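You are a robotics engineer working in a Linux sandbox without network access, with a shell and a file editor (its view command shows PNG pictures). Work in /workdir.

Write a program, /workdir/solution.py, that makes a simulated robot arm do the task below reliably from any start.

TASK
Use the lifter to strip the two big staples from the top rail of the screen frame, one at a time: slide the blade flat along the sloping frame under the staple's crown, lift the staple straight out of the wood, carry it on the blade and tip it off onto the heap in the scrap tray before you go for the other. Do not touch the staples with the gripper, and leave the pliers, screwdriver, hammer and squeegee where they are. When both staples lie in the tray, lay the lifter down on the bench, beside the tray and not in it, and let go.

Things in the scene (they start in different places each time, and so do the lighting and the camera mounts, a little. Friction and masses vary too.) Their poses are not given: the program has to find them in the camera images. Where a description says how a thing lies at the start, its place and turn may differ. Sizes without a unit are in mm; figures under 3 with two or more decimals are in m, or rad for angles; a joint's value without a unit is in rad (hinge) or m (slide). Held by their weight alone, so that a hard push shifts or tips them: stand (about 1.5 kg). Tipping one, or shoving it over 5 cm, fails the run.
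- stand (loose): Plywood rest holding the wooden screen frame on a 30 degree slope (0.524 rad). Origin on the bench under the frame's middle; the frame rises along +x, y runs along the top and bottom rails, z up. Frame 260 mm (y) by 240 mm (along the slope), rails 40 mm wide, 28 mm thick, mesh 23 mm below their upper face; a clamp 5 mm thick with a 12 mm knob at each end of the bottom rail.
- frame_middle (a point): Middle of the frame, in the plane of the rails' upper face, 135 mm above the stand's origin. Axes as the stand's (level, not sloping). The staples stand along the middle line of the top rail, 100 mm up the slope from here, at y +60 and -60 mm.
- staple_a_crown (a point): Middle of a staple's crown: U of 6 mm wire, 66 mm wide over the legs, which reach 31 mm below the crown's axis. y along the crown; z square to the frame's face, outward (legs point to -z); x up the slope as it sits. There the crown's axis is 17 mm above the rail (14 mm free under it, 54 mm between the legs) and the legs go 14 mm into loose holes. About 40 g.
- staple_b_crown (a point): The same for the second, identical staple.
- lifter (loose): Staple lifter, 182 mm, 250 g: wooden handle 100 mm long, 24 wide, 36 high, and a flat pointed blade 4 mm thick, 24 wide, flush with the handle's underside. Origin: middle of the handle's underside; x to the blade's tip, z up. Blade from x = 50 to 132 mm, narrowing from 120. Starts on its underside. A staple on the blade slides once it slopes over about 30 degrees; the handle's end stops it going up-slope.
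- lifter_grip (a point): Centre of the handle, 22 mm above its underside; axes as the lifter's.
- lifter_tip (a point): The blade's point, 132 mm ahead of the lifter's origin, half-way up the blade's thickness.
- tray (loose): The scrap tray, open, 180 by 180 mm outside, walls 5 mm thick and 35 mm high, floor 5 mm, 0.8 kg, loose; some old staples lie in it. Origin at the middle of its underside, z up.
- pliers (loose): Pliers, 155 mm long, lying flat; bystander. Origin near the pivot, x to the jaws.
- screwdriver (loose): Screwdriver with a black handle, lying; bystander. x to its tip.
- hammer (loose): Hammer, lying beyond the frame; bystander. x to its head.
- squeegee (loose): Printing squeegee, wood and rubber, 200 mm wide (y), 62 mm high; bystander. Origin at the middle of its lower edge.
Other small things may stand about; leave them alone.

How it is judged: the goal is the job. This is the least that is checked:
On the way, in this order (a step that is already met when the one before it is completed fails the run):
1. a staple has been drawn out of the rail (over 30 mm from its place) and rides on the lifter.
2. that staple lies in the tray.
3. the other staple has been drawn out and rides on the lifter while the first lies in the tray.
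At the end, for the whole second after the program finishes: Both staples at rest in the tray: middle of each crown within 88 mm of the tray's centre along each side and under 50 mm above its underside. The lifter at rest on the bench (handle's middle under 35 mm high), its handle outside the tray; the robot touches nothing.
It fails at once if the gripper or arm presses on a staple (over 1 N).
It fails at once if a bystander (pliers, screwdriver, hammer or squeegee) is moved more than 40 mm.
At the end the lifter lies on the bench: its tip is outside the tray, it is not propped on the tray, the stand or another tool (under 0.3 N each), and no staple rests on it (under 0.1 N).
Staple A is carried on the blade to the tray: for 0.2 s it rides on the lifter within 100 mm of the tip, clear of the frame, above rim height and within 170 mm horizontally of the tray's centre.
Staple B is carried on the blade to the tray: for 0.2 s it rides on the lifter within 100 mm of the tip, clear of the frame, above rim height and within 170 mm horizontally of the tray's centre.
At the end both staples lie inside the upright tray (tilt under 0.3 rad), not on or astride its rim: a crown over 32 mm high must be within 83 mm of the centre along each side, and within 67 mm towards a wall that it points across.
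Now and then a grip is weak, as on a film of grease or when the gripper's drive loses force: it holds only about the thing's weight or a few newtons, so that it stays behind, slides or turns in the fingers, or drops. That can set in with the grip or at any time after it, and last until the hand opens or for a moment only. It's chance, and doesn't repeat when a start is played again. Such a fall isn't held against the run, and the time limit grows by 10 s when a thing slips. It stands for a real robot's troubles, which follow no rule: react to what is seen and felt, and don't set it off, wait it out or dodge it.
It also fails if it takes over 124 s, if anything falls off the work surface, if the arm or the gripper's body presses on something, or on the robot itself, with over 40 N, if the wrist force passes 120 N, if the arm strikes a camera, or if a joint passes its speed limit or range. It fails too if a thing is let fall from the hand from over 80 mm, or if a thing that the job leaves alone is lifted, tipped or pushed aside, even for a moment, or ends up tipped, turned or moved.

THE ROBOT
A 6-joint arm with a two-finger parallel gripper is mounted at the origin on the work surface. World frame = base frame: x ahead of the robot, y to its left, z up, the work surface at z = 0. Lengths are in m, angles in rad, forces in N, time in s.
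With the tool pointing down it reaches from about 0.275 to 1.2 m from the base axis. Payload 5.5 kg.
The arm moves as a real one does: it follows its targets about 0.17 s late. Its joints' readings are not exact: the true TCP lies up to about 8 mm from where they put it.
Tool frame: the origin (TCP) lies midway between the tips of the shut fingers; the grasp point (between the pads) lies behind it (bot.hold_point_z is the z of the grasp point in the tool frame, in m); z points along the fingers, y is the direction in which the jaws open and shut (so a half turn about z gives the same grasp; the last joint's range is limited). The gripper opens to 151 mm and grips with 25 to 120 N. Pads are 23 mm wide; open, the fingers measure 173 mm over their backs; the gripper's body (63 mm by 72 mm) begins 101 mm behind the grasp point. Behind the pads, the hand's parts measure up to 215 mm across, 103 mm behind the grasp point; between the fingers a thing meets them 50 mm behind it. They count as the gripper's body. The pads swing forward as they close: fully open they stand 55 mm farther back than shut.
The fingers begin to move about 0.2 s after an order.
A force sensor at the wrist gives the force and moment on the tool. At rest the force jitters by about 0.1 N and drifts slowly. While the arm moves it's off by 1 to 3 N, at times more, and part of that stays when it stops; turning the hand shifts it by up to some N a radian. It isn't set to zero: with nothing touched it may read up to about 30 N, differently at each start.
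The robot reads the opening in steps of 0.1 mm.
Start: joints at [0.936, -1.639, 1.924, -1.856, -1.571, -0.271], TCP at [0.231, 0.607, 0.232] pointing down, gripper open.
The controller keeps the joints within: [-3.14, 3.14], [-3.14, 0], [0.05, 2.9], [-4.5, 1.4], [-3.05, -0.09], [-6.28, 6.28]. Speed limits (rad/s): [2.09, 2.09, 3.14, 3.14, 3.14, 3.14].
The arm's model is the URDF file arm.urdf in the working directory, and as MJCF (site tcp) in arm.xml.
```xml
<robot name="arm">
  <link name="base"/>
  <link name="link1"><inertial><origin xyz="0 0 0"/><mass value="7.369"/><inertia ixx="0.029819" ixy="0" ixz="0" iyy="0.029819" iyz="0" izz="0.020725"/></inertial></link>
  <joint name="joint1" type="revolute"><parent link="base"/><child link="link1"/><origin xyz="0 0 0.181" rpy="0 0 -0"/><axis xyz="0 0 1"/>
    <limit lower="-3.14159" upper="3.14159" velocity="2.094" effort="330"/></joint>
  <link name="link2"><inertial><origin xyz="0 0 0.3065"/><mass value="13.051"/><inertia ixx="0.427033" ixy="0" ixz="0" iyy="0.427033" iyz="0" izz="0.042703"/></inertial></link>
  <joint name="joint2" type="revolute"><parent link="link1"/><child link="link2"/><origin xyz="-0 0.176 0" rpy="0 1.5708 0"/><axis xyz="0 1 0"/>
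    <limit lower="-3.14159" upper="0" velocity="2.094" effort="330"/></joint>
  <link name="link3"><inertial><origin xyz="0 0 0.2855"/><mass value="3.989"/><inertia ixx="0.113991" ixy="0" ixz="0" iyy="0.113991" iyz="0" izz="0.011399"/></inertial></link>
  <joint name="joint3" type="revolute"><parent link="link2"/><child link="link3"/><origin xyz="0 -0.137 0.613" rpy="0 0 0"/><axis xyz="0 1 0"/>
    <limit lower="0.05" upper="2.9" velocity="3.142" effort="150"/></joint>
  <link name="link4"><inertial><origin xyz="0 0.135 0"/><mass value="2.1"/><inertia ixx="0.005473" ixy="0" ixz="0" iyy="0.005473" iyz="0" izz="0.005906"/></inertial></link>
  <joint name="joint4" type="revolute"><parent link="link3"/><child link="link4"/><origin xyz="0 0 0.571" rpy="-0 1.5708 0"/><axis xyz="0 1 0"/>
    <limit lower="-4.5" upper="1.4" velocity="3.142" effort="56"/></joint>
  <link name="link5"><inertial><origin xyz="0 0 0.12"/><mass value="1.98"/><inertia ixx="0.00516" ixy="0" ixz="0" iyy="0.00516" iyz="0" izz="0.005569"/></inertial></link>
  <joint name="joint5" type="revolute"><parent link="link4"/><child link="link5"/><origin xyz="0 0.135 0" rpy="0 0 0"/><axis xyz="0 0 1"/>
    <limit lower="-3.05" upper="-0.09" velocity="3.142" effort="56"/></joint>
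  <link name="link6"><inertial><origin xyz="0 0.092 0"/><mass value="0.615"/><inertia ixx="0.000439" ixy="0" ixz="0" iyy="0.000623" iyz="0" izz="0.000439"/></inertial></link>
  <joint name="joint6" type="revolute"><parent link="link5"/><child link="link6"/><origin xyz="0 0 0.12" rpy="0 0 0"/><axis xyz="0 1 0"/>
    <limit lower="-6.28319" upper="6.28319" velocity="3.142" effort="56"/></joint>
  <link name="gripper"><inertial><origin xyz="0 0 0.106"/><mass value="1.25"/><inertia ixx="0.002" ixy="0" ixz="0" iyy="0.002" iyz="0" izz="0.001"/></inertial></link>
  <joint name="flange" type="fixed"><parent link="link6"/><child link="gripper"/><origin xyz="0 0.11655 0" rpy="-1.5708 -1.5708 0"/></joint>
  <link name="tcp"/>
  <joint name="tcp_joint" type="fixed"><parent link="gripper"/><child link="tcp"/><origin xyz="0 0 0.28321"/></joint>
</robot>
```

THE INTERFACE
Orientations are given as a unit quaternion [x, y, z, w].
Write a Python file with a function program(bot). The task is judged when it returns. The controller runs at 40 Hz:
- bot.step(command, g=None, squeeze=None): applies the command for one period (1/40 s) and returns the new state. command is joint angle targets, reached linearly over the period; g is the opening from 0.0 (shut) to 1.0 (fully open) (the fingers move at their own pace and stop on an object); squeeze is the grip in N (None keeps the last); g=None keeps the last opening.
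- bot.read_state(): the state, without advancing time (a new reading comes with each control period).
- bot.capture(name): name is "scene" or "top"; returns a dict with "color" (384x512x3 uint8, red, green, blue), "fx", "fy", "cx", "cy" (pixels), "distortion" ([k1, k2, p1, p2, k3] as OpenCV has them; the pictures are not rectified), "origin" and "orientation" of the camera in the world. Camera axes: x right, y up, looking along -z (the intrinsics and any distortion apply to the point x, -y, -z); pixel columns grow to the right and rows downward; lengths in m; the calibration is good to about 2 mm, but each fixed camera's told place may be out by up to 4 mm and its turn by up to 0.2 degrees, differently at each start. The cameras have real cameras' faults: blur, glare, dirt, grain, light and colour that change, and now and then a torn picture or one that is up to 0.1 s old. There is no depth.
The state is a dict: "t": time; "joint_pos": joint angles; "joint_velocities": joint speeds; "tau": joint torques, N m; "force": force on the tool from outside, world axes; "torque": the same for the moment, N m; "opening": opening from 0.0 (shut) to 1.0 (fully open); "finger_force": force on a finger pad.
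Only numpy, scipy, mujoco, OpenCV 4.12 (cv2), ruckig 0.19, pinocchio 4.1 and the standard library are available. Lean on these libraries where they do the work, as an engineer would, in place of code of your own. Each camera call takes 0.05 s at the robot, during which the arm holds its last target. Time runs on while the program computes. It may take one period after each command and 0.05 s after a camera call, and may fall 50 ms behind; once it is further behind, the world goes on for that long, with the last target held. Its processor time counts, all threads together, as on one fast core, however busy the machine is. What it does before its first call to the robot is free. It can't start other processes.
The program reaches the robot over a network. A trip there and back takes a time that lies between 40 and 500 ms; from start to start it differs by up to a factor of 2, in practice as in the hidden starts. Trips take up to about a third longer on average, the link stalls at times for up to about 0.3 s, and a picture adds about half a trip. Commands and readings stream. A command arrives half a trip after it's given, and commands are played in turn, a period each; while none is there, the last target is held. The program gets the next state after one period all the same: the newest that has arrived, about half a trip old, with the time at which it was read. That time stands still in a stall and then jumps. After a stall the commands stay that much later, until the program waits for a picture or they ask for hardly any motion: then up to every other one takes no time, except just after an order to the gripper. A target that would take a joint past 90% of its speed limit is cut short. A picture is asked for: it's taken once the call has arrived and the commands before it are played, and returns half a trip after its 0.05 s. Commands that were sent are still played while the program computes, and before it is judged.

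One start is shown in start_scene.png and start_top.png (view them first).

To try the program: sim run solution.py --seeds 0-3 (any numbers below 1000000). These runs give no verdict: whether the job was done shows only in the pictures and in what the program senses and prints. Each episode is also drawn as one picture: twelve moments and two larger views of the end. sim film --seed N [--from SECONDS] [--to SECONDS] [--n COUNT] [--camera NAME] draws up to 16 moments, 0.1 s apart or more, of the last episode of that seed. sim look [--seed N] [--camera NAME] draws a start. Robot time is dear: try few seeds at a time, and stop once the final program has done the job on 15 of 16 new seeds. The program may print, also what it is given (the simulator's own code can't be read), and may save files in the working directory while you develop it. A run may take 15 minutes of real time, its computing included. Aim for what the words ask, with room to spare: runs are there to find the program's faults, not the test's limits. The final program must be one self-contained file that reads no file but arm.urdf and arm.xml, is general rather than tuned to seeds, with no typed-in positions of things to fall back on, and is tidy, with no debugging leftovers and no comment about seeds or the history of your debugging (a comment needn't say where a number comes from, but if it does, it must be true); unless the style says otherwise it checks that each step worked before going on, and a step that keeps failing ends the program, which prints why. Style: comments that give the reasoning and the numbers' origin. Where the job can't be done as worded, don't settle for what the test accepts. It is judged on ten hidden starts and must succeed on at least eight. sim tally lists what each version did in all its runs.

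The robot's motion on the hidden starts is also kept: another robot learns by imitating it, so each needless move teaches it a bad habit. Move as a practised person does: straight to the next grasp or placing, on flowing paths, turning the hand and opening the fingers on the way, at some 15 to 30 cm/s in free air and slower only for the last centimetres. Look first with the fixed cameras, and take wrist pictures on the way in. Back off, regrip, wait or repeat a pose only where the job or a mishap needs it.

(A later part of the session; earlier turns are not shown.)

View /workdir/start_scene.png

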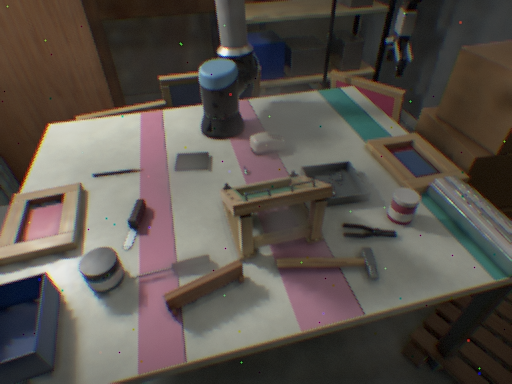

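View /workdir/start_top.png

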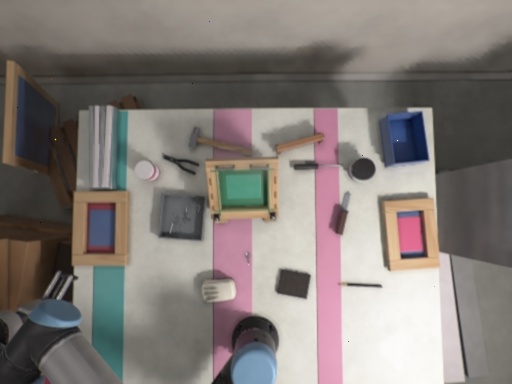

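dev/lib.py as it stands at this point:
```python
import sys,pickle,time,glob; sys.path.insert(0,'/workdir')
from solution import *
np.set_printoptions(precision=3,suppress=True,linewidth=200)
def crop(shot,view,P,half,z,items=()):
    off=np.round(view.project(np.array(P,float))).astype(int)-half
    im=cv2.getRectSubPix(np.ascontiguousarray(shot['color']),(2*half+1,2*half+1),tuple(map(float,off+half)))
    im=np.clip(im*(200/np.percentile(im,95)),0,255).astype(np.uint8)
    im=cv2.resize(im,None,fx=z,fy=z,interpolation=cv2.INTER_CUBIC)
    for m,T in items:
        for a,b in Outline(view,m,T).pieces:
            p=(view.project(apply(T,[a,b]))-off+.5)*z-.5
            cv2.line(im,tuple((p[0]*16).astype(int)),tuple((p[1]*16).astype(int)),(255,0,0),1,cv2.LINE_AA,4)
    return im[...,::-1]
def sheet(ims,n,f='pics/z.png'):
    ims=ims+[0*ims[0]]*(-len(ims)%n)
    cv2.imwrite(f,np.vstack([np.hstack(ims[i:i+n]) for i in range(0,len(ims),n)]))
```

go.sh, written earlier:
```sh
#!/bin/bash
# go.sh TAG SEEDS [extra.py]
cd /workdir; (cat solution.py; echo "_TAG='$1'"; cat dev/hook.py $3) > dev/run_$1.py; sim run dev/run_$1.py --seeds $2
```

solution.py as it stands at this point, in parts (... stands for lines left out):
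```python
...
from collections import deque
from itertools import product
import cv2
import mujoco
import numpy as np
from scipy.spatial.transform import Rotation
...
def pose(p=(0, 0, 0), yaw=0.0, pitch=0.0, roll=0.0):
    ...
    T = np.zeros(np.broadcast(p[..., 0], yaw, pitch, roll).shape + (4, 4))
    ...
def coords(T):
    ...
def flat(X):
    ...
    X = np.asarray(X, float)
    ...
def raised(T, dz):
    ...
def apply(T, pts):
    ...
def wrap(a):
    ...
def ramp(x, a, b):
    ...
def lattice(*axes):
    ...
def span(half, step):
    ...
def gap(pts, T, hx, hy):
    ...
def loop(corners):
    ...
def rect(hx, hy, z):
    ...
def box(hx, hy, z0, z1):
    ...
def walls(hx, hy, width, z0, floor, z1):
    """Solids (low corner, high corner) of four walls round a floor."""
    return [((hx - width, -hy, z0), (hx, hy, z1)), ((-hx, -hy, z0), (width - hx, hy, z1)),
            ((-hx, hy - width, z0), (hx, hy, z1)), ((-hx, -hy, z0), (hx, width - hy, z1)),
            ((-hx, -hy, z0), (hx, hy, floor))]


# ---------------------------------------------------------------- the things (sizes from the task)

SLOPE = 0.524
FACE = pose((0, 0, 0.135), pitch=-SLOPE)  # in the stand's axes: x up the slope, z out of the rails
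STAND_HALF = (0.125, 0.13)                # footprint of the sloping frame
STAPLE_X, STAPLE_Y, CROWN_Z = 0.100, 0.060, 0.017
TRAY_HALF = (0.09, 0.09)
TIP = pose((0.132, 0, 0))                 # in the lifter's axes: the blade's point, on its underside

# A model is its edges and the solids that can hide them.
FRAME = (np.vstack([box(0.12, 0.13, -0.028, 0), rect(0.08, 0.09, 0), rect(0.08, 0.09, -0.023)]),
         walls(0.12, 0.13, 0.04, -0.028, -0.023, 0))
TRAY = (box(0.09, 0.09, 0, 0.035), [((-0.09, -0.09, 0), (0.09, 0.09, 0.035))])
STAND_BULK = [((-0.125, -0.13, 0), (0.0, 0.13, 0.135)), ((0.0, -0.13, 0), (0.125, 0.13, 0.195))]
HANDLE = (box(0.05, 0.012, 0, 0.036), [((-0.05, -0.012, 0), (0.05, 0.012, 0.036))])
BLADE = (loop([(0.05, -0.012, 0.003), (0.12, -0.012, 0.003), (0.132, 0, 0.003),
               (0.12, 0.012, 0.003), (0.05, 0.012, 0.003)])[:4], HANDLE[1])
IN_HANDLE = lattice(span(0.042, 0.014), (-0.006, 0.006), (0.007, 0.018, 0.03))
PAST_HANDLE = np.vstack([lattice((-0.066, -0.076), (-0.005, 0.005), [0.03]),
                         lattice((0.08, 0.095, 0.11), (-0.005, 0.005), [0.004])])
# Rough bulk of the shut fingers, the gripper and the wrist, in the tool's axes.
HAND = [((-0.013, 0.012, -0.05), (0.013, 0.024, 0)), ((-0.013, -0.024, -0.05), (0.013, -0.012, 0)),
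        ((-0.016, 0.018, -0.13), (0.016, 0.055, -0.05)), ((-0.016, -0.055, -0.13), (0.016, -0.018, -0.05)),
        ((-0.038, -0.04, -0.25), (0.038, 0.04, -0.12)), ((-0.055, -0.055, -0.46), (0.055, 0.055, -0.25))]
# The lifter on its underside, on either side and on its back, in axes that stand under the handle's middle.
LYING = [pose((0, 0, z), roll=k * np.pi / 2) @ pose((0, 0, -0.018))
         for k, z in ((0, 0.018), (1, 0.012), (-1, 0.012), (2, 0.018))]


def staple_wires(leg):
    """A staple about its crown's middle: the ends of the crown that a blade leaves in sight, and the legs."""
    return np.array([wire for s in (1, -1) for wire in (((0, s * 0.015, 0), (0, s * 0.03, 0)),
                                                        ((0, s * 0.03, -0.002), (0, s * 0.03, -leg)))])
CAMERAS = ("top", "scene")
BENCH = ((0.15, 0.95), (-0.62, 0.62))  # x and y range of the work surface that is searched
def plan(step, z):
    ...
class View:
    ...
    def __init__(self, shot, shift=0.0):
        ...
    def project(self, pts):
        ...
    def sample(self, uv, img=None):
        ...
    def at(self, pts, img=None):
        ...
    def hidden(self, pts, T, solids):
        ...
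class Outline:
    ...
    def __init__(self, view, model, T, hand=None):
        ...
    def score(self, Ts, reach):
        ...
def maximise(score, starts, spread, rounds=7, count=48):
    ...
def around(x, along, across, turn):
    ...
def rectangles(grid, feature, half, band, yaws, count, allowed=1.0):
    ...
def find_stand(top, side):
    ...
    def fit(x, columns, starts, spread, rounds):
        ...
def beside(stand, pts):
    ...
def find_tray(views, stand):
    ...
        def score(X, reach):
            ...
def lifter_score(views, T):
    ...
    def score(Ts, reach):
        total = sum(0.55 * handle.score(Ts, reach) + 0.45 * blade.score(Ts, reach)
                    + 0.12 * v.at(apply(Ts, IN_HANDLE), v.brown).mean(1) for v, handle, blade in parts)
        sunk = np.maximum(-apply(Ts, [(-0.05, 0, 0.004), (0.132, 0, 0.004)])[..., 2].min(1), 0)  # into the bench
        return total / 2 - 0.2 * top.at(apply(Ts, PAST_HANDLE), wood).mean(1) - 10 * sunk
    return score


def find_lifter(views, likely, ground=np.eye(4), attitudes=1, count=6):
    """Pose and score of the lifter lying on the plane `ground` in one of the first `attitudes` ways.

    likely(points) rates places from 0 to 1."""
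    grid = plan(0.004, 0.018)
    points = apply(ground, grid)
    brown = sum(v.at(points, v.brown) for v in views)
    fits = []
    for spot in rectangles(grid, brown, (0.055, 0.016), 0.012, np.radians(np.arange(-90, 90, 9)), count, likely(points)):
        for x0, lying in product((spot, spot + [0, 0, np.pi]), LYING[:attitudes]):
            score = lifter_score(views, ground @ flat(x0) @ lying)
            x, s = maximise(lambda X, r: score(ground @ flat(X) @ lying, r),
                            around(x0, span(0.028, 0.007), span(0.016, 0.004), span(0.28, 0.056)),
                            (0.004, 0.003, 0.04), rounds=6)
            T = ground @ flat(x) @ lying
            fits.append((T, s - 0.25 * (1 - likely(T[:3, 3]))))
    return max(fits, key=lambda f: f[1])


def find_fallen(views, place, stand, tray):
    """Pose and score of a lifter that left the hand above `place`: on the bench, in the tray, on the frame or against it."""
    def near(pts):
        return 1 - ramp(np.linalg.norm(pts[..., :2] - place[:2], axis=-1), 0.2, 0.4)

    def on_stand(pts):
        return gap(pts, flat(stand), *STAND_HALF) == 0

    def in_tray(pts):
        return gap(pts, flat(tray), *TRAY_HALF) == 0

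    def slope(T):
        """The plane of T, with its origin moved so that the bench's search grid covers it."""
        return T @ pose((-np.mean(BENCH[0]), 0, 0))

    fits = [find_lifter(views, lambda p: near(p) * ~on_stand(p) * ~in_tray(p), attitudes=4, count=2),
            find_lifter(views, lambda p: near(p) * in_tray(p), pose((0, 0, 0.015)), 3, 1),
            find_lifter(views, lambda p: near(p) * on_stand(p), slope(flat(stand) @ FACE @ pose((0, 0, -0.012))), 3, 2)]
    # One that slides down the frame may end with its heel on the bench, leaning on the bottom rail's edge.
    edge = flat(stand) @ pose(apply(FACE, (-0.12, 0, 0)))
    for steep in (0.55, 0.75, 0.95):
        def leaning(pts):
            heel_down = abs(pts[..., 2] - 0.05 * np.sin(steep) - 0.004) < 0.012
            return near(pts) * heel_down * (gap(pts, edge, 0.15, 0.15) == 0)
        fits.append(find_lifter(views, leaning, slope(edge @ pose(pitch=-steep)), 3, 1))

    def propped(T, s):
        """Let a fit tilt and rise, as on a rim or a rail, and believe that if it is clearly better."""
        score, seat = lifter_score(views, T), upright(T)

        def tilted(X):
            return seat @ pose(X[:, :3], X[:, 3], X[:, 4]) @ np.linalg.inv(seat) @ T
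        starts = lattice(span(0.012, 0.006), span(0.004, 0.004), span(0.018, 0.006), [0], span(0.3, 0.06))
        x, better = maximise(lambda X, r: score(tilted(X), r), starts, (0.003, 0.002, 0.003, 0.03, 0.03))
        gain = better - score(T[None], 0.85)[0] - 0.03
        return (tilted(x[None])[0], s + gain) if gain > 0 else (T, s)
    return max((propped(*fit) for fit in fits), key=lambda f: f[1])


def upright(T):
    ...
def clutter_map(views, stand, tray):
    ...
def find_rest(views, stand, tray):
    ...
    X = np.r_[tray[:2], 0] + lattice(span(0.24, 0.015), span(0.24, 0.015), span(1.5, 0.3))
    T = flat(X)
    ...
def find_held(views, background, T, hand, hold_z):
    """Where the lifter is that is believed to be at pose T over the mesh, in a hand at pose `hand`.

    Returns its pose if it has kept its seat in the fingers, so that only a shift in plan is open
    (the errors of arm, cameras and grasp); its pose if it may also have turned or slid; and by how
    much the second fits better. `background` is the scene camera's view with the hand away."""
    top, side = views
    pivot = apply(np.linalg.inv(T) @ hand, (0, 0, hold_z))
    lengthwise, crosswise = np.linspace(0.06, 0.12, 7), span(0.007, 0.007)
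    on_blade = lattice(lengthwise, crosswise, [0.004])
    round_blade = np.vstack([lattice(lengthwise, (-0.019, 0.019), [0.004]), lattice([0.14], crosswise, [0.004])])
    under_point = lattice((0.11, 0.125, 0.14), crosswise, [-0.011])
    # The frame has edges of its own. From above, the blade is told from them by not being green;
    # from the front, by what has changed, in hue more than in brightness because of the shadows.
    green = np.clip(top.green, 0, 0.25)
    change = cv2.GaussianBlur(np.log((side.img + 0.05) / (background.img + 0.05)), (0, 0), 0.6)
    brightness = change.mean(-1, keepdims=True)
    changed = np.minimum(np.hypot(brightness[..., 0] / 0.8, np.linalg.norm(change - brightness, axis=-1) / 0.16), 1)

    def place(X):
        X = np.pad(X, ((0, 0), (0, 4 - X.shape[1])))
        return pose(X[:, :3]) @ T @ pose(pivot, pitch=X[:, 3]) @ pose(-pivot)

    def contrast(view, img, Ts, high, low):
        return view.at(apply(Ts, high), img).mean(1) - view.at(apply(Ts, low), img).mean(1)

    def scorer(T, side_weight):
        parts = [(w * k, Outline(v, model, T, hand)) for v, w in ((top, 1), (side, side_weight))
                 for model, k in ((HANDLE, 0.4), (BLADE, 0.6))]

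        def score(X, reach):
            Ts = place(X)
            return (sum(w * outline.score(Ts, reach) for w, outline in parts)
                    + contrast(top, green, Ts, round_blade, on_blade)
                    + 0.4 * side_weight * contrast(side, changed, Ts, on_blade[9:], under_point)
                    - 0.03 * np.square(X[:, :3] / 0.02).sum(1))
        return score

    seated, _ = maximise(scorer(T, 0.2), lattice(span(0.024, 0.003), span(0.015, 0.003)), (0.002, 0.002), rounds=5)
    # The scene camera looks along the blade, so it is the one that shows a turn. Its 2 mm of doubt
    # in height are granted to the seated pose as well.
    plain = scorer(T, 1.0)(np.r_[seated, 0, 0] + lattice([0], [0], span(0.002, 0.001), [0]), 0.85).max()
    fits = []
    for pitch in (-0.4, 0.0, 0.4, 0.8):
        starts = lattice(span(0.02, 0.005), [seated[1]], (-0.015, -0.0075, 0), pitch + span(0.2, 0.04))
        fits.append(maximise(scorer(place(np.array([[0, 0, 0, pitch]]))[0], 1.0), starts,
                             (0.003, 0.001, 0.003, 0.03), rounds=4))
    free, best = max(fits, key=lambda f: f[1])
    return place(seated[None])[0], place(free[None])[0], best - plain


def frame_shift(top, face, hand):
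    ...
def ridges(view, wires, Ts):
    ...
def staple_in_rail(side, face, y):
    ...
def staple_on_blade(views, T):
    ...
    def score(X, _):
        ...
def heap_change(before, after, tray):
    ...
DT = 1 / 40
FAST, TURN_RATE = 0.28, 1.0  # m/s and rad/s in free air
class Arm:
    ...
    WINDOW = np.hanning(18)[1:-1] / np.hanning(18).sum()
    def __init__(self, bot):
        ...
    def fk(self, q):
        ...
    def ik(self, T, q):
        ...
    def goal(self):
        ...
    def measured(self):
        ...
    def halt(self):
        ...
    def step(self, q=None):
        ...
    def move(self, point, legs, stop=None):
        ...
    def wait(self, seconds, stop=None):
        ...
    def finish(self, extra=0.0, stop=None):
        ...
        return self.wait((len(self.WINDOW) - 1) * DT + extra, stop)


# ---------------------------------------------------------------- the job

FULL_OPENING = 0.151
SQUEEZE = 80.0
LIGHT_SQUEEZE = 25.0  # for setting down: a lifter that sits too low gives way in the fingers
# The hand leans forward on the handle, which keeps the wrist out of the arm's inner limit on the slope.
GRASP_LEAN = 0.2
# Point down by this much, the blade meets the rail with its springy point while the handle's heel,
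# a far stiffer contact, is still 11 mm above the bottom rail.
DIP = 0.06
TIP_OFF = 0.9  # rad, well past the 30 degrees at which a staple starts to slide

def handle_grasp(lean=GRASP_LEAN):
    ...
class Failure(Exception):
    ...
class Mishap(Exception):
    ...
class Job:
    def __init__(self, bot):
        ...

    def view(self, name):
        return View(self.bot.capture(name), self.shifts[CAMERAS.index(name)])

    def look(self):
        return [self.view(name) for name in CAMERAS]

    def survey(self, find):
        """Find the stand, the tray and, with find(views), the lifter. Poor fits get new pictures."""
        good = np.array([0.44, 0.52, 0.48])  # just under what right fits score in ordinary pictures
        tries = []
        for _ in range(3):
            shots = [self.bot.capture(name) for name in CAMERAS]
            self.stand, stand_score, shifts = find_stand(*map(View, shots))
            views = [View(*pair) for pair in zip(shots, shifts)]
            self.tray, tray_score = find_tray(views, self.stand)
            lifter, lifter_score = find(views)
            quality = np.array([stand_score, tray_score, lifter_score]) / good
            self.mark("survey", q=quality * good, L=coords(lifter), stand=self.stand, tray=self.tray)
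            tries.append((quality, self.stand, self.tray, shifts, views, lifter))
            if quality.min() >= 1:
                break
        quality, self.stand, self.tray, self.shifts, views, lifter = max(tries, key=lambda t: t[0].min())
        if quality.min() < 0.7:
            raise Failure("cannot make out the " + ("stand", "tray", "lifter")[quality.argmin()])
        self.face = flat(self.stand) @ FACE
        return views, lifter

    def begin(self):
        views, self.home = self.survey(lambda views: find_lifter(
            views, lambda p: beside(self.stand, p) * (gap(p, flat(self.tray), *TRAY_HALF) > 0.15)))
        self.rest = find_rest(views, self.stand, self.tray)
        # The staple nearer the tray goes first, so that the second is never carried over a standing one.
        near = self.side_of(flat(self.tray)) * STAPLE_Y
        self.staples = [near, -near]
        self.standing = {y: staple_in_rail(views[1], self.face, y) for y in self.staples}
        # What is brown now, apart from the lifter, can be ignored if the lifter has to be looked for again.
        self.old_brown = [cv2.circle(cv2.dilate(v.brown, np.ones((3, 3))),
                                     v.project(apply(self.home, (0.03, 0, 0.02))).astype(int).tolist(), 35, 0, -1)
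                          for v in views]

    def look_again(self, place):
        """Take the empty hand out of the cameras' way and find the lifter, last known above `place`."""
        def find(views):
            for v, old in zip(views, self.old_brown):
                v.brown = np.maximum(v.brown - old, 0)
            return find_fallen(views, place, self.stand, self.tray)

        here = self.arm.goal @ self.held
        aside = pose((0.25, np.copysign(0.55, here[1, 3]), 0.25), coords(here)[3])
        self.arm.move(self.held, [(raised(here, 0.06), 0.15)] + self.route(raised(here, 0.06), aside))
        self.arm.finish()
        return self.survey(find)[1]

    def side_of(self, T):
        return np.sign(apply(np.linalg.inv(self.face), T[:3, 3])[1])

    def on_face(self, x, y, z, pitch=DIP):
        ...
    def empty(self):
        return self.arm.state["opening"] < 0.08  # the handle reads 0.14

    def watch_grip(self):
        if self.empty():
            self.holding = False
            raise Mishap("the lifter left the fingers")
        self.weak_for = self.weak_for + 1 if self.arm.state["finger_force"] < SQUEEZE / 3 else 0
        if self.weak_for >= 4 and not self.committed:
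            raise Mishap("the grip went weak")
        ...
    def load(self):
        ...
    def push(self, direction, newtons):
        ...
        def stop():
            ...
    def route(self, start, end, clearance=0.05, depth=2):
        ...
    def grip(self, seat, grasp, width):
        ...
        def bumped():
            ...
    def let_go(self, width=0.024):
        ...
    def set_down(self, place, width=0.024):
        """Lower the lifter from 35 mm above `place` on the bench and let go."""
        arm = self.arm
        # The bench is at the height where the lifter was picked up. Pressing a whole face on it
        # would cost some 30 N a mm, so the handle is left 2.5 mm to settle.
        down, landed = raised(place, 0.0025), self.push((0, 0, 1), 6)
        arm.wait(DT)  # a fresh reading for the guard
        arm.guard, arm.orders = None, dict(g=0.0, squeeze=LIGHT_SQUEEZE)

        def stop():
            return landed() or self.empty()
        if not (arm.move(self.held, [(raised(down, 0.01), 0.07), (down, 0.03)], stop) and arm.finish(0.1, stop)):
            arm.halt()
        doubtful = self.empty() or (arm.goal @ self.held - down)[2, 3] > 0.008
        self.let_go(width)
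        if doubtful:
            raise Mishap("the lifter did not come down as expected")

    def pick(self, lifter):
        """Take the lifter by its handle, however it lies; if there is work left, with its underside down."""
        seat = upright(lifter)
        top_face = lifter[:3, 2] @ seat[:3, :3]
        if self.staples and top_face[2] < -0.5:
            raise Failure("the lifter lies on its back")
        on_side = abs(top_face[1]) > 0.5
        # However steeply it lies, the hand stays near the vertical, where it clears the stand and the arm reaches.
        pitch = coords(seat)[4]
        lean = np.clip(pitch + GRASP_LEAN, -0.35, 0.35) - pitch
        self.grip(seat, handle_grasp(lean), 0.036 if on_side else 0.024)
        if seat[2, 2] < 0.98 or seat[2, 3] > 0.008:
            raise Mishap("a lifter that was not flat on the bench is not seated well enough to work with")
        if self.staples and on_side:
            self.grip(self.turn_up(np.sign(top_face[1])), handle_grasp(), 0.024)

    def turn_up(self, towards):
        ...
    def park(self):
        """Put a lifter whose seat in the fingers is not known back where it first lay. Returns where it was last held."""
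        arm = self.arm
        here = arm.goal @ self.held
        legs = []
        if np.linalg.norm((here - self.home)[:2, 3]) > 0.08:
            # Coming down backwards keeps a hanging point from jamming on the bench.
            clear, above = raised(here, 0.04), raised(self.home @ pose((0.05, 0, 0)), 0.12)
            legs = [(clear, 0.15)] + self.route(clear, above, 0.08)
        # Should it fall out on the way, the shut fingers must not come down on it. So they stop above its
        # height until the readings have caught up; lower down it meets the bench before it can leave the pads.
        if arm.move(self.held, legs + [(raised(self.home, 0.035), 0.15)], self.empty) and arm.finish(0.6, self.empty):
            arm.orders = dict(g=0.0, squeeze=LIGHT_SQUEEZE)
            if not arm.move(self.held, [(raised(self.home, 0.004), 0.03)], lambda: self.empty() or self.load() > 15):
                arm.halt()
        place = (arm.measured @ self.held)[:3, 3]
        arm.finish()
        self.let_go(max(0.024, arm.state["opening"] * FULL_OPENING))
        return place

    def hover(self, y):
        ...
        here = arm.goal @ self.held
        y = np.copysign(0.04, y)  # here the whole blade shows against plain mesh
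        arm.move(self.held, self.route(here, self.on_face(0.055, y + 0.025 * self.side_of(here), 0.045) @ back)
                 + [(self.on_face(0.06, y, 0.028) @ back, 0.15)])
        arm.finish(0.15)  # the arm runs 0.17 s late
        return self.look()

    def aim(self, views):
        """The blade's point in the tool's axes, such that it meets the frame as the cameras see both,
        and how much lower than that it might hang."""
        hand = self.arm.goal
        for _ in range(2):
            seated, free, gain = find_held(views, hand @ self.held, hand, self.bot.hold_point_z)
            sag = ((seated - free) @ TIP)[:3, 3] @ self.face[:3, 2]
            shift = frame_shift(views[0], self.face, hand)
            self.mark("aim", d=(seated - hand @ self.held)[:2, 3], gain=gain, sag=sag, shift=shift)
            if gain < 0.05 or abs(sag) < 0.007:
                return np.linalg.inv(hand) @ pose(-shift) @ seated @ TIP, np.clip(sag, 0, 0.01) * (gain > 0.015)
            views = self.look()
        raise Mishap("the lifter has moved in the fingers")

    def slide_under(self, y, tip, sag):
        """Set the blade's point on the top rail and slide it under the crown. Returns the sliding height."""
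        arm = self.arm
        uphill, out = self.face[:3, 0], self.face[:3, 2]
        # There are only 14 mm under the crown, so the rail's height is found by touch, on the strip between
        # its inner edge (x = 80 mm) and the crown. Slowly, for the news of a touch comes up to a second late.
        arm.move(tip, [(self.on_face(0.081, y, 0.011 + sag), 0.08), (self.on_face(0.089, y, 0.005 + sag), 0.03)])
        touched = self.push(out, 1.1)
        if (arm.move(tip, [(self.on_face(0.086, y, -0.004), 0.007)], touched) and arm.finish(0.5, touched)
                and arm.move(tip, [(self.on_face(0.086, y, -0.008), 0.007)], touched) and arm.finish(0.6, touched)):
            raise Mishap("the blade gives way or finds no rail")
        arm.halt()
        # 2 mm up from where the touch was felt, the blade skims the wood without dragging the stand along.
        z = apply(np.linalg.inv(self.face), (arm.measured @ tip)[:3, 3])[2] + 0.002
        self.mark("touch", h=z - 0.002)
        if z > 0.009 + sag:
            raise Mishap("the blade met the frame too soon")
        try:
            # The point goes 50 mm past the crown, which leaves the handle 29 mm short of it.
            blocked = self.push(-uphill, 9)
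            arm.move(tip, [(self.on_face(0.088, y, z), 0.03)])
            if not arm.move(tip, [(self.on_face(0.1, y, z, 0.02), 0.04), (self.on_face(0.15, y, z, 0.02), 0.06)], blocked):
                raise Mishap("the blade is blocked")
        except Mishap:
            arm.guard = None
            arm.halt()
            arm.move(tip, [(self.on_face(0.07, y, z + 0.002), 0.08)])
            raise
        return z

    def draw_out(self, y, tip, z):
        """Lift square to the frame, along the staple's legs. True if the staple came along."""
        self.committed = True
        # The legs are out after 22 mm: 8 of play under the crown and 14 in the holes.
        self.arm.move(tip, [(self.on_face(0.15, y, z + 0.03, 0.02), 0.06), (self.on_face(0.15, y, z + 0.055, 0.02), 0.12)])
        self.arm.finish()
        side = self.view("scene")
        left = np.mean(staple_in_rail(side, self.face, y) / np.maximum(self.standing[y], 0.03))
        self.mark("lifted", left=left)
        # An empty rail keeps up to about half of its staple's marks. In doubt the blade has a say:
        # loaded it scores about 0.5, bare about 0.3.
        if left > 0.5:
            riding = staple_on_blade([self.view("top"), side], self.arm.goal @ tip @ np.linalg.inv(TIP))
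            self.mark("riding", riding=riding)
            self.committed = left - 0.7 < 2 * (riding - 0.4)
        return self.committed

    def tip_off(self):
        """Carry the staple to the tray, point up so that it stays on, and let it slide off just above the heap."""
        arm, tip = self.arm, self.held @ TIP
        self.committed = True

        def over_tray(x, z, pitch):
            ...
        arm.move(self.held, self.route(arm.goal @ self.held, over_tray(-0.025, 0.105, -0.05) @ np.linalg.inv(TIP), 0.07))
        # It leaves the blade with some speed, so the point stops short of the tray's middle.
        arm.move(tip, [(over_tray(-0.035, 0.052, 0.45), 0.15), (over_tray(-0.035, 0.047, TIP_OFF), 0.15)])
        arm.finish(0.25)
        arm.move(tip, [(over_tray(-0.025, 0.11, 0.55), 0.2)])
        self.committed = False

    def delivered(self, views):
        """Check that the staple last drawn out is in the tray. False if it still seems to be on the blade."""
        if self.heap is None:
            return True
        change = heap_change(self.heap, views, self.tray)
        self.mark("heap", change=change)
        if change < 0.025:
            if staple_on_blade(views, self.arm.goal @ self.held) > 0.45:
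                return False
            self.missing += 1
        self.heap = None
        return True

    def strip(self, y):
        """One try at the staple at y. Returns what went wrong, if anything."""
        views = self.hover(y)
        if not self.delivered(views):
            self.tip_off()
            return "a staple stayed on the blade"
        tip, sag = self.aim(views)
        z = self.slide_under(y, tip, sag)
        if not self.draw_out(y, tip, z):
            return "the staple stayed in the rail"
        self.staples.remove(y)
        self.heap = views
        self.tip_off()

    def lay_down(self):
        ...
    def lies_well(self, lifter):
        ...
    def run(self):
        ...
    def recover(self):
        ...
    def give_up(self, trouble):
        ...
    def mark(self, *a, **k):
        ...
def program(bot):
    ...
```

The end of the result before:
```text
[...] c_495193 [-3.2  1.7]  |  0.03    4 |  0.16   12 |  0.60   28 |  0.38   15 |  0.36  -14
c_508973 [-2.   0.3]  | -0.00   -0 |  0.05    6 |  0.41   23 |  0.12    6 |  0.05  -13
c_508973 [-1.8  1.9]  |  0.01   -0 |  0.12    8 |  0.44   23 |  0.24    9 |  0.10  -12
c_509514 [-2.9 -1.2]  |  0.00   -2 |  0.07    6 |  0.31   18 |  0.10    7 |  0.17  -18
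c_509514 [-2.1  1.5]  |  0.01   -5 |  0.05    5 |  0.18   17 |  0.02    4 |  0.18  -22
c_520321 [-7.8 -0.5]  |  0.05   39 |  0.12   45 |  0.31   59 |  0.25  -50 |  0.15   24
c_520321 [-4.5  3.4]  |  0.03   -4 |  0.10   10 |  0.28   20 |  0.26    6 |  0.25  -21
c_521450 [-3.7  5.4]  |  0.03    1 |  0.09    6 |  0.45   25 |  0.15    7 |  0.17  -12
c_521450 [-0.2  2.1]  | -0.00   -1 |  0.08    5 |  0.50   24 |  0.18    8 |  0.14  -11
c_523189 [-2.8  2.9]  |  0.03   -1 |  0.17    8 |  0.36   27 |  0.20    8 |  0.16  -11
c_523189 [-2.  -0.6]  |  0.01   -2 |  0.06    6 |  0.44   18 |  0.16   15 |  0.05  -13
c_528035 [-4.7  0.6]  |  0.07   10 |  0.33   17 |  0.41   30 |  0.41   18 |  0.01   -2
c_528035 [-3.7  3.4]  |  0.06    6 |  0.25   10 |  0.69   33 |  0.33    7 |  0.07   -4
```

```bash
cd /workdir; python - <<'E'
s=open('solution.py').read()
def rep(a,b,n=1):
    global s
    assert s.count(a)==n,(a,s.count(a))
    s=s.replace(a,b)
rep("def scorer(T, side_weight):","def scorer(T, side_weight=1.0, change_weight=0.4):")
rep("0.4 * side_weight * contrast","change_weight * contrast")
rep("maximise(scorer(T, 0.2), lattice(span(0.024, 0.003), span(0.015, 0.003)), (0.002, 0.002), rounds=5)",
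    "maximise(scorer(T, 0.3, 0.0), lattice(span(0.024, 0.003), span(0.015, 0.003)),\n                         (0.002, 0.002), rounds=5)")
rep("scorer(T, 1.0)(","scorer(T)(")
rep("pitch]]))[0], 1.0), starts","pitch]]))[0]), starts")
# no back attitude
rep('''# The lifter on its underside, on either side and on its back, in axes that stand under the handle's middle.
LYING = [pose((0, 0, z), roll=k * np.pi / 2) @ pose((0, 0, -0.018))
         for k, z in ((0, 0.018), (1, 0.012), (-1, 0.012), (2, 0.018))]''','''# The lifter on its underside and on either side, in axes that stand under the handle's middle.
LYING = [pose((0, 0, z), roll=k * np.pi / 2) @ pose((0, 0, -0.018)) for k, z in ((0, 0.018), (1, 0.012), (-1, 0.012))]''')
rep("ground=np.eye(4), attitudes=1, count=6):","ground=np.eye(4), attitudes=LYING, count=2):")
rep("on the plane `ground` in one of the first `attitudes` ways.\n\n    likely(points) rates places from 0 to 1.","on the plane `ground` in one of the `attitudes`.\n\n    likely(points) rates places from 0 to 1; the `count` best places are tried.")
rep("LYING[:attitudes]):","attitudes):")
rep("~in_tray(p), attitudes=4, count=2)","~in_tray(p))")
rep("pose((0, 0, 0.015)), 3, 1)","pose((0, 0, 0.015)))")
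rep("-0.012))), 3, 2)]","-0.012))))]")
rep("pitch=-steep)), 3, 1))","pitch=-steep)), count=1))")
rep('''        if self.staples and top_face[2] < -0.5:
            raise Failure("the lifter lies on its back")
''','')
# survey
a=s.index("    def survey(");b=s.index("        self.rest = find_rest")
s=s[:a]+'''    def survey(self, find):
        """Find the stand, and with find(views, stand) -> (scores by name, result) whatever else is wanted.
        Poor fits, as from a torn picture, get new pictures."""
        good = dict(stand=0.44, tray=0.52, lifter=0.48)  # just under what right fits score in ordinary pictures
        tries = []
        for _ in range(3):
            shots = [self.bot.capture(name) for name in CAMERAS]
            stand, score, shifts = find_stand(*map(View, shots))
            views = [View(*pair) for pair in zip(shots, shifts)]
            scores, result = find(views, stand)
            self.mark("survey", score=score, **scores, stand=stand, L=coords(result[-1] if type(result) is tuple else result))
            worst = min((s / good[name], name) for name, s in dict(scores, stand=score).items())
            tries.append((worst, stand, shifts, views, result))
            if worst[0] >= 1:
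                break
        (quality, name), self.stand, self.shifts, views, result = max(tries, key=lambda t: t[0])
        if quality < 0.7:
            raise Failure(f"cannot make out the {name}")
        self.face, self.background = flat(self.stand) @ FACE, views[1]
        return views, result

    def begin(self):
        def find(views, stand):
            tray, tray_score = find_tray(views, stand)
            lifter, score = find_lifter(views, lambda p: beside(stand, p) * (gap(p, flat(tray), *TRAY_HALF) > 0.15),
                                        attitudes=LYING[:1], count=6)
            return dict(tray=tray_score, lifter=score), (tray, lifter)

        views, (self.tray, self.home) = self.survey(find)
'''+s[b:]
rep('''        def find(views):
            for v, old in zip(views, self.old_brown):
                v.brown = np.maximum(v.brown - old, 0)
            return find_fallen(views, place, self.stand, self.tray)
''','''        def find(views, stand):
            for v, old in zip(views, self.old_brown):
                v.brown = np.maximum(v.brown - old, 0)
            lifter, score = find_fallen(views, place, stand, self.tray)
            return dict(lifter=score), lifter
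''')
rep('''        self.arm.finish()
        return self.survey(find)[1]
''','''        self.arm.finish()
        views, lifter = self.survey(find)
        if self.heap is not None and self.heap_grew(views):
            self.heap = None
        return lifter
''')
rep('''        change = heap_change(self.heap, views, self.tray)
        self.mark("heap", change=change)
        if change < 0.025:
''','''        if not self.heap_grew(views):
''')
rep('''    def delivered(self, views):''','''    def heap_grew(self, views):
        self.mark("heap", change=heap_change(self.heap, views, self.tray))
        return heap_change(self.heap, views, self.tray) > 0.025  # a new staple gives 0.04 or more

    def delivered(self, views):''')
# easing
rep("LIGHT_SQUEEZE = 25.0  # for setting down: a lifter that sits too low gives way in the fingers\n","")
rep('''        return self.arm.state["opening"] < 0.08  # the handle reads 0.14
''','''        return self.arm.state["opening"] < 0.08  # the handle reads 0.14

    def ease_grip(self):
        """Ease the grip to about 25 N, so that a lifter that sits too low gives way when it meets the bench.
        Shut fingers keep their force whatever squeeze is ordered, so they are opened by what the pads give."""
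        state = self.arm.state
        give = max(state["finger_force"] - 25, 0) / 28e3  # the pads give 1 mm for 28 N
        self.arm.guard, self.arm.orders = None, dict(g=state["opening"] + give / FULL_OPENING)
''')
rep('''        arm.guard, arm.orders = None, dict(g=0.0, squeeze=LIGHT_SQUEEZE)

        def stop():
            return landed() or self.empty()
        if not (arm.move(self.held, [(raised(down, 0.01), 0.07), (down, 0.03)], stop) and arm.finish(0.1, stop)):
            arm.halt()
        doubtful = self.empty() or (arm.goal @ self.held - down)[2, 3] > 0.008
''','''        self.ease_grip()
        if not (arm.move(self.held, [(raised(down, 0.01), 0.07), (down, 0.03)], landed) and arm.finish(0.1, landed)):
            arm.halt()
        doubtful = arm.state["finger_force"] < 1 or (arm.goal @ self.held - down)[2, 3] > 0.008
''')
rep('''            arm.orders = dict(g=0.0, squeeze=LIGHT_SQUEEZE)
            if not arm.move(self.held, [(raised(self.home, 0.004), 0.03)], lambda: self.empty() or self.load() > 15):
''','''            self.ease_grip()
            if not arm.move(self.held, [(raised(self.home, 0.004), 0.02)], lambda: self.load() > 15):
''')
a=s.index("    def aim(");b=s.index("    def draw_out(")
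s=s[:a]+'''    def aim(self, views):
        """The blade's point in the tool's axes, such that it meets the frame as the cameras see the two."""
        hand = self.arm.goal
        for last in (False, True):
            seated, free, gain = find_held(views, self.background, hand @ self.held, hand, self.bot.hold_point_z)
            sag = ((seated - free) @ TIP)[:3, 3] @ self.face[:3, 2]
            self.mark("aim", d=(seated - hand @ self.held)[:2, 3], gain=gain, sag=sag, shift=frame_shift(views[0], self.face, hand))
            if gain < 0.1 or abs(sag) < 0.005:  # a lifter that has not moved gains up to 0.07
                return np.linalg.inv(hand) @ pose(-frame_shift(views[0], self.face, hand)) @ seated @ TIP
            if last:
                raise Mishap("the lifter has moved in the fingers")
            views = self.look()

    def slide_under(self, y, tip):
        """Set the blade's point on the top rail and slide it under the crown. Returns the sliding height."""
        arm, to_face = self.arm, np.linalg.inv(self.face)
        arm.wait(DT)  # a fresh reading, taken at rest
        free = np.array(arm.state["force"])
        rising = self.push(self.face[:3, 2], 1.1)

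        def felt():
            """Where the point is and what pushes on it, in the frame's axes."""
            return (to_face @ arm.measured @ tip)[:3, 3], to_face[:3, :3] @ (arm.state["force"] - free)

        def touched():
            (_, _, z), (along, _, out) = felt()
            slow = z < 0.0065  # higher up the arm is still moving fast enough to disturb the sensor
            if np.hypot(along, out) > 4 and (not slow or -along > 1.5 * out):
                raise Mishap("the blade met the frame too soon")
            return rising() and slow and out > 0.8

        def blocked():
            (x, _, _), (along, _, _) = felt()
            return x > 0.093 and along < -6  # the stand starts to slide at about 13 N

        try:
            # There are only 14 mm under the crown, so the rail's height is found by touch, on the strip between
            # its inner edge (x = 80 mm) and the crown. Slowly, for news of a touch comes up to a second late,
            # and at first no deeper than the cameras' doubt.
            legs = [(self.on_face(0.081, y, 0.012), 0.08), (self.on_face(0.089, y, 0.005), 0.03),
                    (self.on_face(0.086, y, -0.004), 0.007)]
            if (arm.move(tip, legs, touched) and arm.finish(0.5, touched)
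                    and arm.move(tip, [(self.on_face(0.086, y, -0.008), 0.007)], touched) and arm.finish(0.6, touched)):
                raise Mishap("the blade gives way or finds no rail")
            arm.halt()
            # 2 mm up from there it skims the wood without dragging the stand along. It levels out as it goes,
            # and stops 50 mm past the crown, which leaves the handle 29 mm short of it.
            z = felt()[0][2] + 0.002
            self.mark("touch", h=z - 0.002)
            legs = [(self.on_face(0.088, y, z), 0.03), (self.on_face(0.1, y, z, 0.02), 0.04),
                    (self.on_face(0.15, y, z, 0.02), 0.06)]
            if not arm.move(tip, legs, blocked):
                raise Mishap("the blade is blocked")
        except Mishap:
            arm.guard = None
            arm.halt()
            z = (to_face @ arm.goal @ tip)[2, 3]
            arm.move(tip, [(self.on_face(0.065, y, z + 0.004), 0.08)])  # out from under the crown
            raise
        return z

'''+s[b:]
rep('''        tip, sag = self.aim(views)
        z = self.slide_under(y, tip, sag)
''','''        tip = self.aim(views)
        z = self.slide_under(y, tip)
''')
open('solution.py','w').write(s)
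E
cat > dev/plan.txt <<'E'
{509514:('belief',-0.25,0), 523189:('belief',0,0.012), 520321:('slide_under',1,0,0.165,14), 495193:('belief',0.07,0), 501249:('belief',-0.07,0)}
E
dev/go.sh m 12-16 dev/mis.py
```

```text
seed 12: ran (60.76 s, 2.98 s of it while the program computed)
  peaks (forces smoothed over 0.04 s; joint_speed as a share of its limit): {'wrist_N': 20.35, 'joint_speed': 0.47}
  printed:
    0.0 survey score=0.5552 tray=0.6047 lifter=0.6238 stand=[ 0.5491 -0.0125 -0.2512] L=[ 0.4699 -0.3061  0.      0.1491  0.      0.    ]
    STAGED ('belief', -0.25, 0)
    10.1 aim d=[-0.0009 -0.002 ] gain=0.2637 sag=0.0214 shift=[0. 0. 0.]
    10.1 aim d=[-0.0007 -0.0011] gain=0.2527 sag=0.0207 shift=[0. 0. 0.]
    10.1 s: the lifter has moved in the fingers
    20.8 survey score=0.5592 lifter=0.6194 stand=[ 0.5491 -0.0124 -0.2512] L=[ 0.4698 -0.3015  0.      0.1251  0.      0.    ]
    29.9 aim d=[-0.0025 -0.0009] gain=0.0006 sag=-0.0014 shift=[0. 0. 0.]
    33.4 touch h=0.001
    35.9 lifted left=0.154
    42.2 heap change=0.053599998354911804
    42.2 aim d=[-0.0013  0.0009] gain=0.032 sag=-0.0058 shift=[0. 0. 0.]
    46.0 touch h=-0.0009
    48.4 lifted left=0.2326
    55.1 heap change=0.06589999794960022
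    Both staples are in the tray and the lifter lies beside it.
    peaks [(7.4, 18), (27.2, 36)]
    /workdir/data/m_509514.pkl
seed 13: ran (53.8 s, 3.12 s of it while the program computed)
  peaks (forces smoothed over 0.04 s; joint_speed as a share of its limit): {'wrist_N': 60.49, 'joint_speed': 0.37}
  printed:
    0.0 survey score=0.5264 tray=0.6713 lifter=0.657 stand=[ 0.6232 -0.0195 -0.1281] L=[0.4525 0.2898 0.     0.0055 0.     0.    ]
    STAGED ('belief', 0, 0.012)
    7.1 aim d=[0.0025 0.0021] gain=0.1955 sag=0.007 shift=[0. 0. 0.]
    7.1 aim d=[0.0028 0.0002] gain=0.1474 sag=0.0068 shift=[0. 0. 0.]
    7.1 s: the lifter has moved in the fingers
    16.9 survey score=0.5246 lifter=0.6452 stand=[ 0.6235 -0.0194 -0.1287] L=[0.4523 0.2879 0.     0.0124 0.     0.    ]
    25.6 aim d=[-0.0025  0.0026] gain=0.0353 sag=-0.0015 shift=[0. 0. 0.]
    28.8 touch h=0.0005
    31.3 lifted left=0.4114
    37.4 heap change=0.0723000019788742
    37.4 aim d=[-0.0024  0.0003] gain=0.0311 sag=-0.0023 shift=[0. 0. 0.]
    40.6 touch h=-0.0004
    43.1 lifted left=0.4394
    48.8 heap change=0.13529999554157257
    Both staples are in the tray and the lifter lies beside it.
    peaks [(4.7, 41), (14.6, 62), (23.3, 19)]
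    /workdir/data/m_523189.pkl
seed 14: ran (108.94 s, 7.44 s of it while the program computed)
  peaks (forces smoothed over 0.04 s; joint_speed as a share of its limit): {'wrist_N': 40.3, 'joint_speed': 0.49}
  printed:
    0.0 survey score=0.5192 tray=0.6442 lifter=0.5818 stand=[ 0.5792 -0.0105  0.1158] L=[ 0.4434 -0.3733  0.      0.0966  0.      0.    ]
    9.8 aim d=[-0.0076  0.    ] gain=0.0084 sag=-0.0024 shift=[0. 0. 0.]
    STAGED ('slide_under', 1, 0, 0.165, 14) 9.8333
    11.8 s: the grip went weak
    16.1 survey score=0.5299 lifter=0.5716 stand=[ 0.5791 -0.0108  0.1213] L=[ 0.4236 -0.0233  0.0284 -1.0993 -0.3141  1.5708]
    23.8 s: a lifter that was not flat on the bench is not seated well enough to work with
    32.0 survey score=0.4909 lifter=0.7171 stand=[ 0.579  -0.0101  0.1191] L=[ 0.4439 -0.349   0.012   0.0579  0.      1.5708]
    50.5 s: the lifter did not come down as expected
    52.6 survey score=0.4858 lifter=0.5841 stand=[ 0.579  -0.0099  0.1223] L=[ 0.462  -0.2892  0.012  -1.4495  0.     -1.5708]
    79.1 aim d=[-0.0085 -0.    ] gain=0.0108 sag=-0.0013 shift=[0. 0. 0.]
    82.4 touch h=0.0029
    84.9 lifted left=0.0943
    91.1 heap change=0.03799999877810478
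    91.1 aim d=[-0.0085  0.0022] gain=0.0472 sag=0.0047 shift=[0. 0. 0.]
    94.4 touch h=0.002
    96.9 lifted left=0.4965
    103.4 heap change=0.036400001496076584
    Both staples are in the tray and the lifter lies beside it.
    peaks [(7.2, 33), (29.9, 42), (38.3, 36), (46.8, 33), (50.3, 29), (59.3, 40), (68.7, 23), (72.1, 20), (76.2, 46)]
    /workdir/data/m_520321.pkl
seed 15: ran (68.01 s, 5.14 s of it while the program computed)
  peaks (forces smoothed over 0.04 s; joint_speed as a share of its limit): {'wrist_N': 34.66, 'joint_speed': 0.46}
  printed:
    0.0 survey score=0.5195 tray=0.6511 lifter=0.6481 stand=[0.5746 0.061  0.1349] L=[ 0.4598 -0.3296  0.     -0.1604  0.      0.    ]
    STAGED ('belief', 0.07, 0)
    9.5 aim d=[-0.0051 -0.0012] gain=0.0812 sag=-0.0083 shift=[0. 0. 0.]
    14.3 touch h=-0.0047
    14.7 s: the lifter bumped into something
    23.1 survey score=0.5006 lifter=0.6146 stand=[0.576  0.0609 0.129 ] L=[ 0.4614 -0.3411  0.012  -3.0791  0.      1.5708]
    29.6 s: no firm grip on the handle
    31.8 survey score=0.5183 lifter=0.63 stand=[0.576  0.0611 0.13  ] L=[ 0.4593 -0.317   0.      0.03    0.      0.    ]
    40.4 aim d=[-0.0031 -0.0015] gain=0.0854 sag=0.0442 shift=[0. 0. 0.]
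    43.4 touch h=0.0007
    45.8 lifted left=0.0787
    51.6 heap change=0.04529999941587448
    51.6 aim d=[-0.003   0.0015] gain=0.0266 sag=0.0048 shift=[0. 0. 0.]
    54.8 touch h=0.0003
    57.2 lifted left=0.3241
    63.0 heap change=0.08299999684095383
    Both staples are in the tray and the lifter lies beside it.
    peaks [(6.8, 19), (14.7, 35), (28.9, 48), (37.8, 37)]
    /workdir/data/m_495193.pkl
seed 16: ran (56.12 s, 3.23 s of it while the program computed)
  peaks (forces smoothed over 0.04 s; joint_speed as a share of its limit): {'wrist_N': 19.14, 'joint_speed': 0.37}
  printed:
    0.0 survey score=0.5394 tray=0.5885 lifter=0.6506 stand=[ 0.5849  0.0084 -0.0249] L=[0.4616 0.2954 0.     0.5985 0.     0.    ]
    STAGED ('belief', -0.07, 0)
    7.3 aim d=[ 0.0001 -0.0007] gain=0.1231 sag=0.0105 shift=[0. 0. 0.]
    7.3 aim d=[-0.0013 -0.0028] gain=0.1222 sag=0.0115 shift=[0. 0. 0.]
    7.3 s: the lifter has moved in the fingers
    17.6 survey score=0.5385 lifter=0.6567 stand=[ 0.5848  0.0084 -0.0247] L=[0.4622 0.2935 0.     0.6145 0.     0.    ]
    26.2 aim d=[-0.002  0.   ] gain=0.0379 sag=0.0045 shift=[0. 0. 0.]
    29.5 touch h=-0.0004
    32.0 lifted left=0.1232
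    38.4 heap change=0.05829999968409538
    38.4 aim d=[-0.0065 -0.0035] gain=0.0209 sag=-0.0015 shift=[0. 0. 0.]
    41.7 touch h=0.0011
    44.2 lifted left=0.0351
    50.9 heap change=0.13600000739097595
    Both staples are in the tray and the lifter lies beside it.
    peaks [(4.9, 34), (23.8, 16)]
    /workdir/data/m_501249.pkl
seed 12 drawn, picture: /workdir/pics/film_46_12.png
seed 13 drawn, picture: /workdir/pics/film_46_13.png
seed 14 drawn, picture: /workdir/pics/film_46_14.png
seed 15 drawn, picture: /workdir/pics/film_46_15.png
seed 16 drawn, picture: /workdir/pics/film_46_16.png
5 run
```

```bash
cd /workdir; python - <<'E'
import sys; sys.path.insert(0,'dev')
from lib import *
def show(f,a,b,k=1):
    r=pickle.load(open(f,'rb')); print(f)
    for l in r['log'][::k]:
        if a<l['t']<b: print(round(l['t'],2),round(l['finger_force'],1),round(l['opening']*151,1),(l['force']-r['log'][0]['force']).round(1))
show('data/m_520321.pkl',48.6,50.8,4)
show('data/m_501249.pkl',51.5,54,5)
r=pickle.load(open('data/m_495193.pkl','rb')); S=r['shots']
V0=[View(S[k]['shot'],r['shifts'][k]) for k in (0,1)]
old=[cv2.circle(cv2.dilate(v.brown,np.ones((3,3))),v.project(apply(r['home'],(.03,0,.02))).astype(int).tolist(),35,0,-1) for v in V0]
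i=[i for i,s in enumerate(S) if 'look_again' in str(s['stack'])][0]
V=[View(S[i+k]['shot'],r['shifts'][k]) for k in (0,1)]
for v,o in zip(V,old): v.brown=np.maximum(v.brown-o,0)
ims=[]
for att in (LYING[:1],LYING[1:]):
    T,sc=find_lifter(V,lambda p:1-ramp(np.linalg.norm(p[...,:2]-r['home'][:2,3],axis=-1),.2,.4),attitudes=att); print(coords(T),sc)
    ims+=[crop(S[i+k]['shot'],V[k],apply(r['home'],(.03,0,0)),40,4,[(HANDLE,T),(BLADE,T)]) for k in (0,1)]
r=pickle.load(open('data/m_501249.pkl','rb')); S=r['shots']
for i in [i for i,s in enumerate(S) if 'hover' in str(s['stack']) and s['name']=='top'][-2:]:
    V=[View(S[i+k]['shot'],r['shifts'][k]) for k in (0,1)]; T=S[i]['tcp']@S[i]['held']
    a,b,g=find_held(V,View(S[1]['shot'],r['shifts'][1]),T,S[i]['tcp'],-.018)
    ims+=[crop(S[i]['shot'],V[0],apply(T,(.07,0,0)),40,4,it) for it in ([],[(BLADE,a)])]
sheet(ims,4)
E
```

View /workdir/pics/z.png

```text
data/m_520321.pkl
48.7 100.9 97.9 [ 0.3  0.1 -2.3]
48.8 100.9 97.9 [-0.   0.2 -2. ]
48.91 100.9 97.9 [ 0.3  0.4 -2.3]
49.01 100.9 97.9 [ 0.4 -0.1 -2.3]
49.1 100.9 97.9 [ 0.4 -0.1 -3.2]
49.22 100.9 97.9 [ 0.   0.2 -2.5]
49.3 72.4 98.5 [ 1.   0.5 -2.9]
49.42 0.0 100.6 [ 1.5  0.5 -0.6]
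49.51 0.0 100.6 [ 0.9  0.2 -0.5]
49.6 0.0 100.6 [ 0.5  0.1 -0.5]
49.71 0.0 100.6 [ 0.1 -0.2 -0.1]
49.81 0.0 100.6 [-0.3 -0.  -0.4]
49.9 0.0 100.6 [ 0.1  0.1 -0.2]
50.0 2.6 100.6 [-0.8  0.3  5.7]
50.08 8.0 100.6 [-2.7  2.8 18.7]
50.21 11.2 100.6 [-3.4  5.2 26.4]
50.3 11.7 100.6 [-3.7  5.5 27.7]
50.41 0.0 109.6 [ 0.2  0.4 -0.2]
50.5 0.0 124.2 [0.1 0.1 0.2]
50.61 0.0 130.0 [-0.3  0.1 -0.1]
50.69 0.0 130.0 [-0.3  0.1 -0.2]
data/m_501249.pkl
51.89 80.7 20.8 [-0.3  0.6 -2.9]
51.99 80.7 20.8 [-0.2  0.6 -2.9]
52.1 80.7 20.8 [-0.3  0.6 -2.9]
52.26 80.7 20.8 [-0.3  0.5 -2.9]
52.4 64.5 21.5 [-0.1  0.6 -2.5]
52.53 27.4 23.0 [-0.3  0.6 -2.2]
52.65 27.4 23.0 [-0.3  1.  -2.3]
52.77 27.4 23.0 [-0.5  0.5 -2.8]
52.89 27.4 23.0 [-0.2  0.6 -3.7]
53.02 27.4 23.0 [-0.5  0.6 -3.2]
53.16 27.4 23.0 [-0.2  0.6 -3.3]
53.27 27.4 23.0 [-0.5  1.  -3.1]
53.4 27.4 23.0 [-0.3  0.7 -2.8]
53.52 27.4 23.0 [-0.3  0.6 -2.7]
53.66 0.0 44.0 [-0.4  0.8  0.4]
53.75 0.0 53.9 [-0.4  0.7  0.3]
53.88 0.0 54.0 [-0.6  0.7  0.3]
[ 0.462 -0.326  0.    -0.169  0.     0.   ] 0.6126770562094428
[ 0.461 -0.341  0.012 -3.079  0.     1.571] 0.6140403644476162
```

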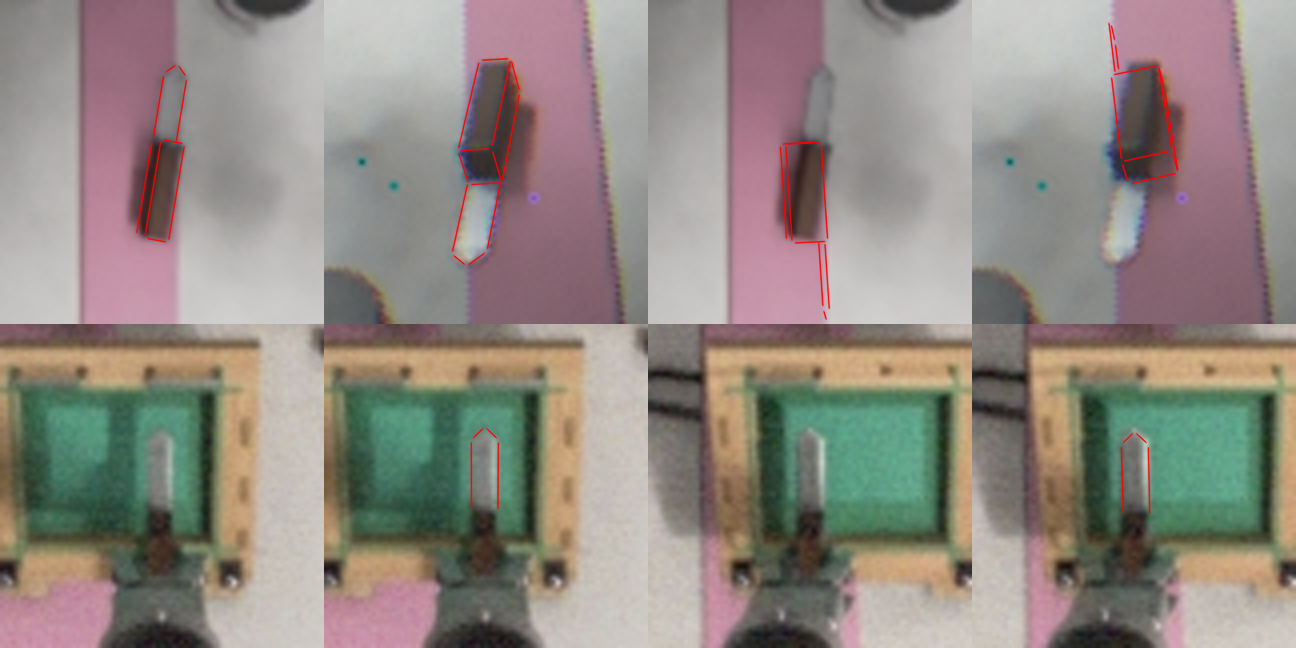

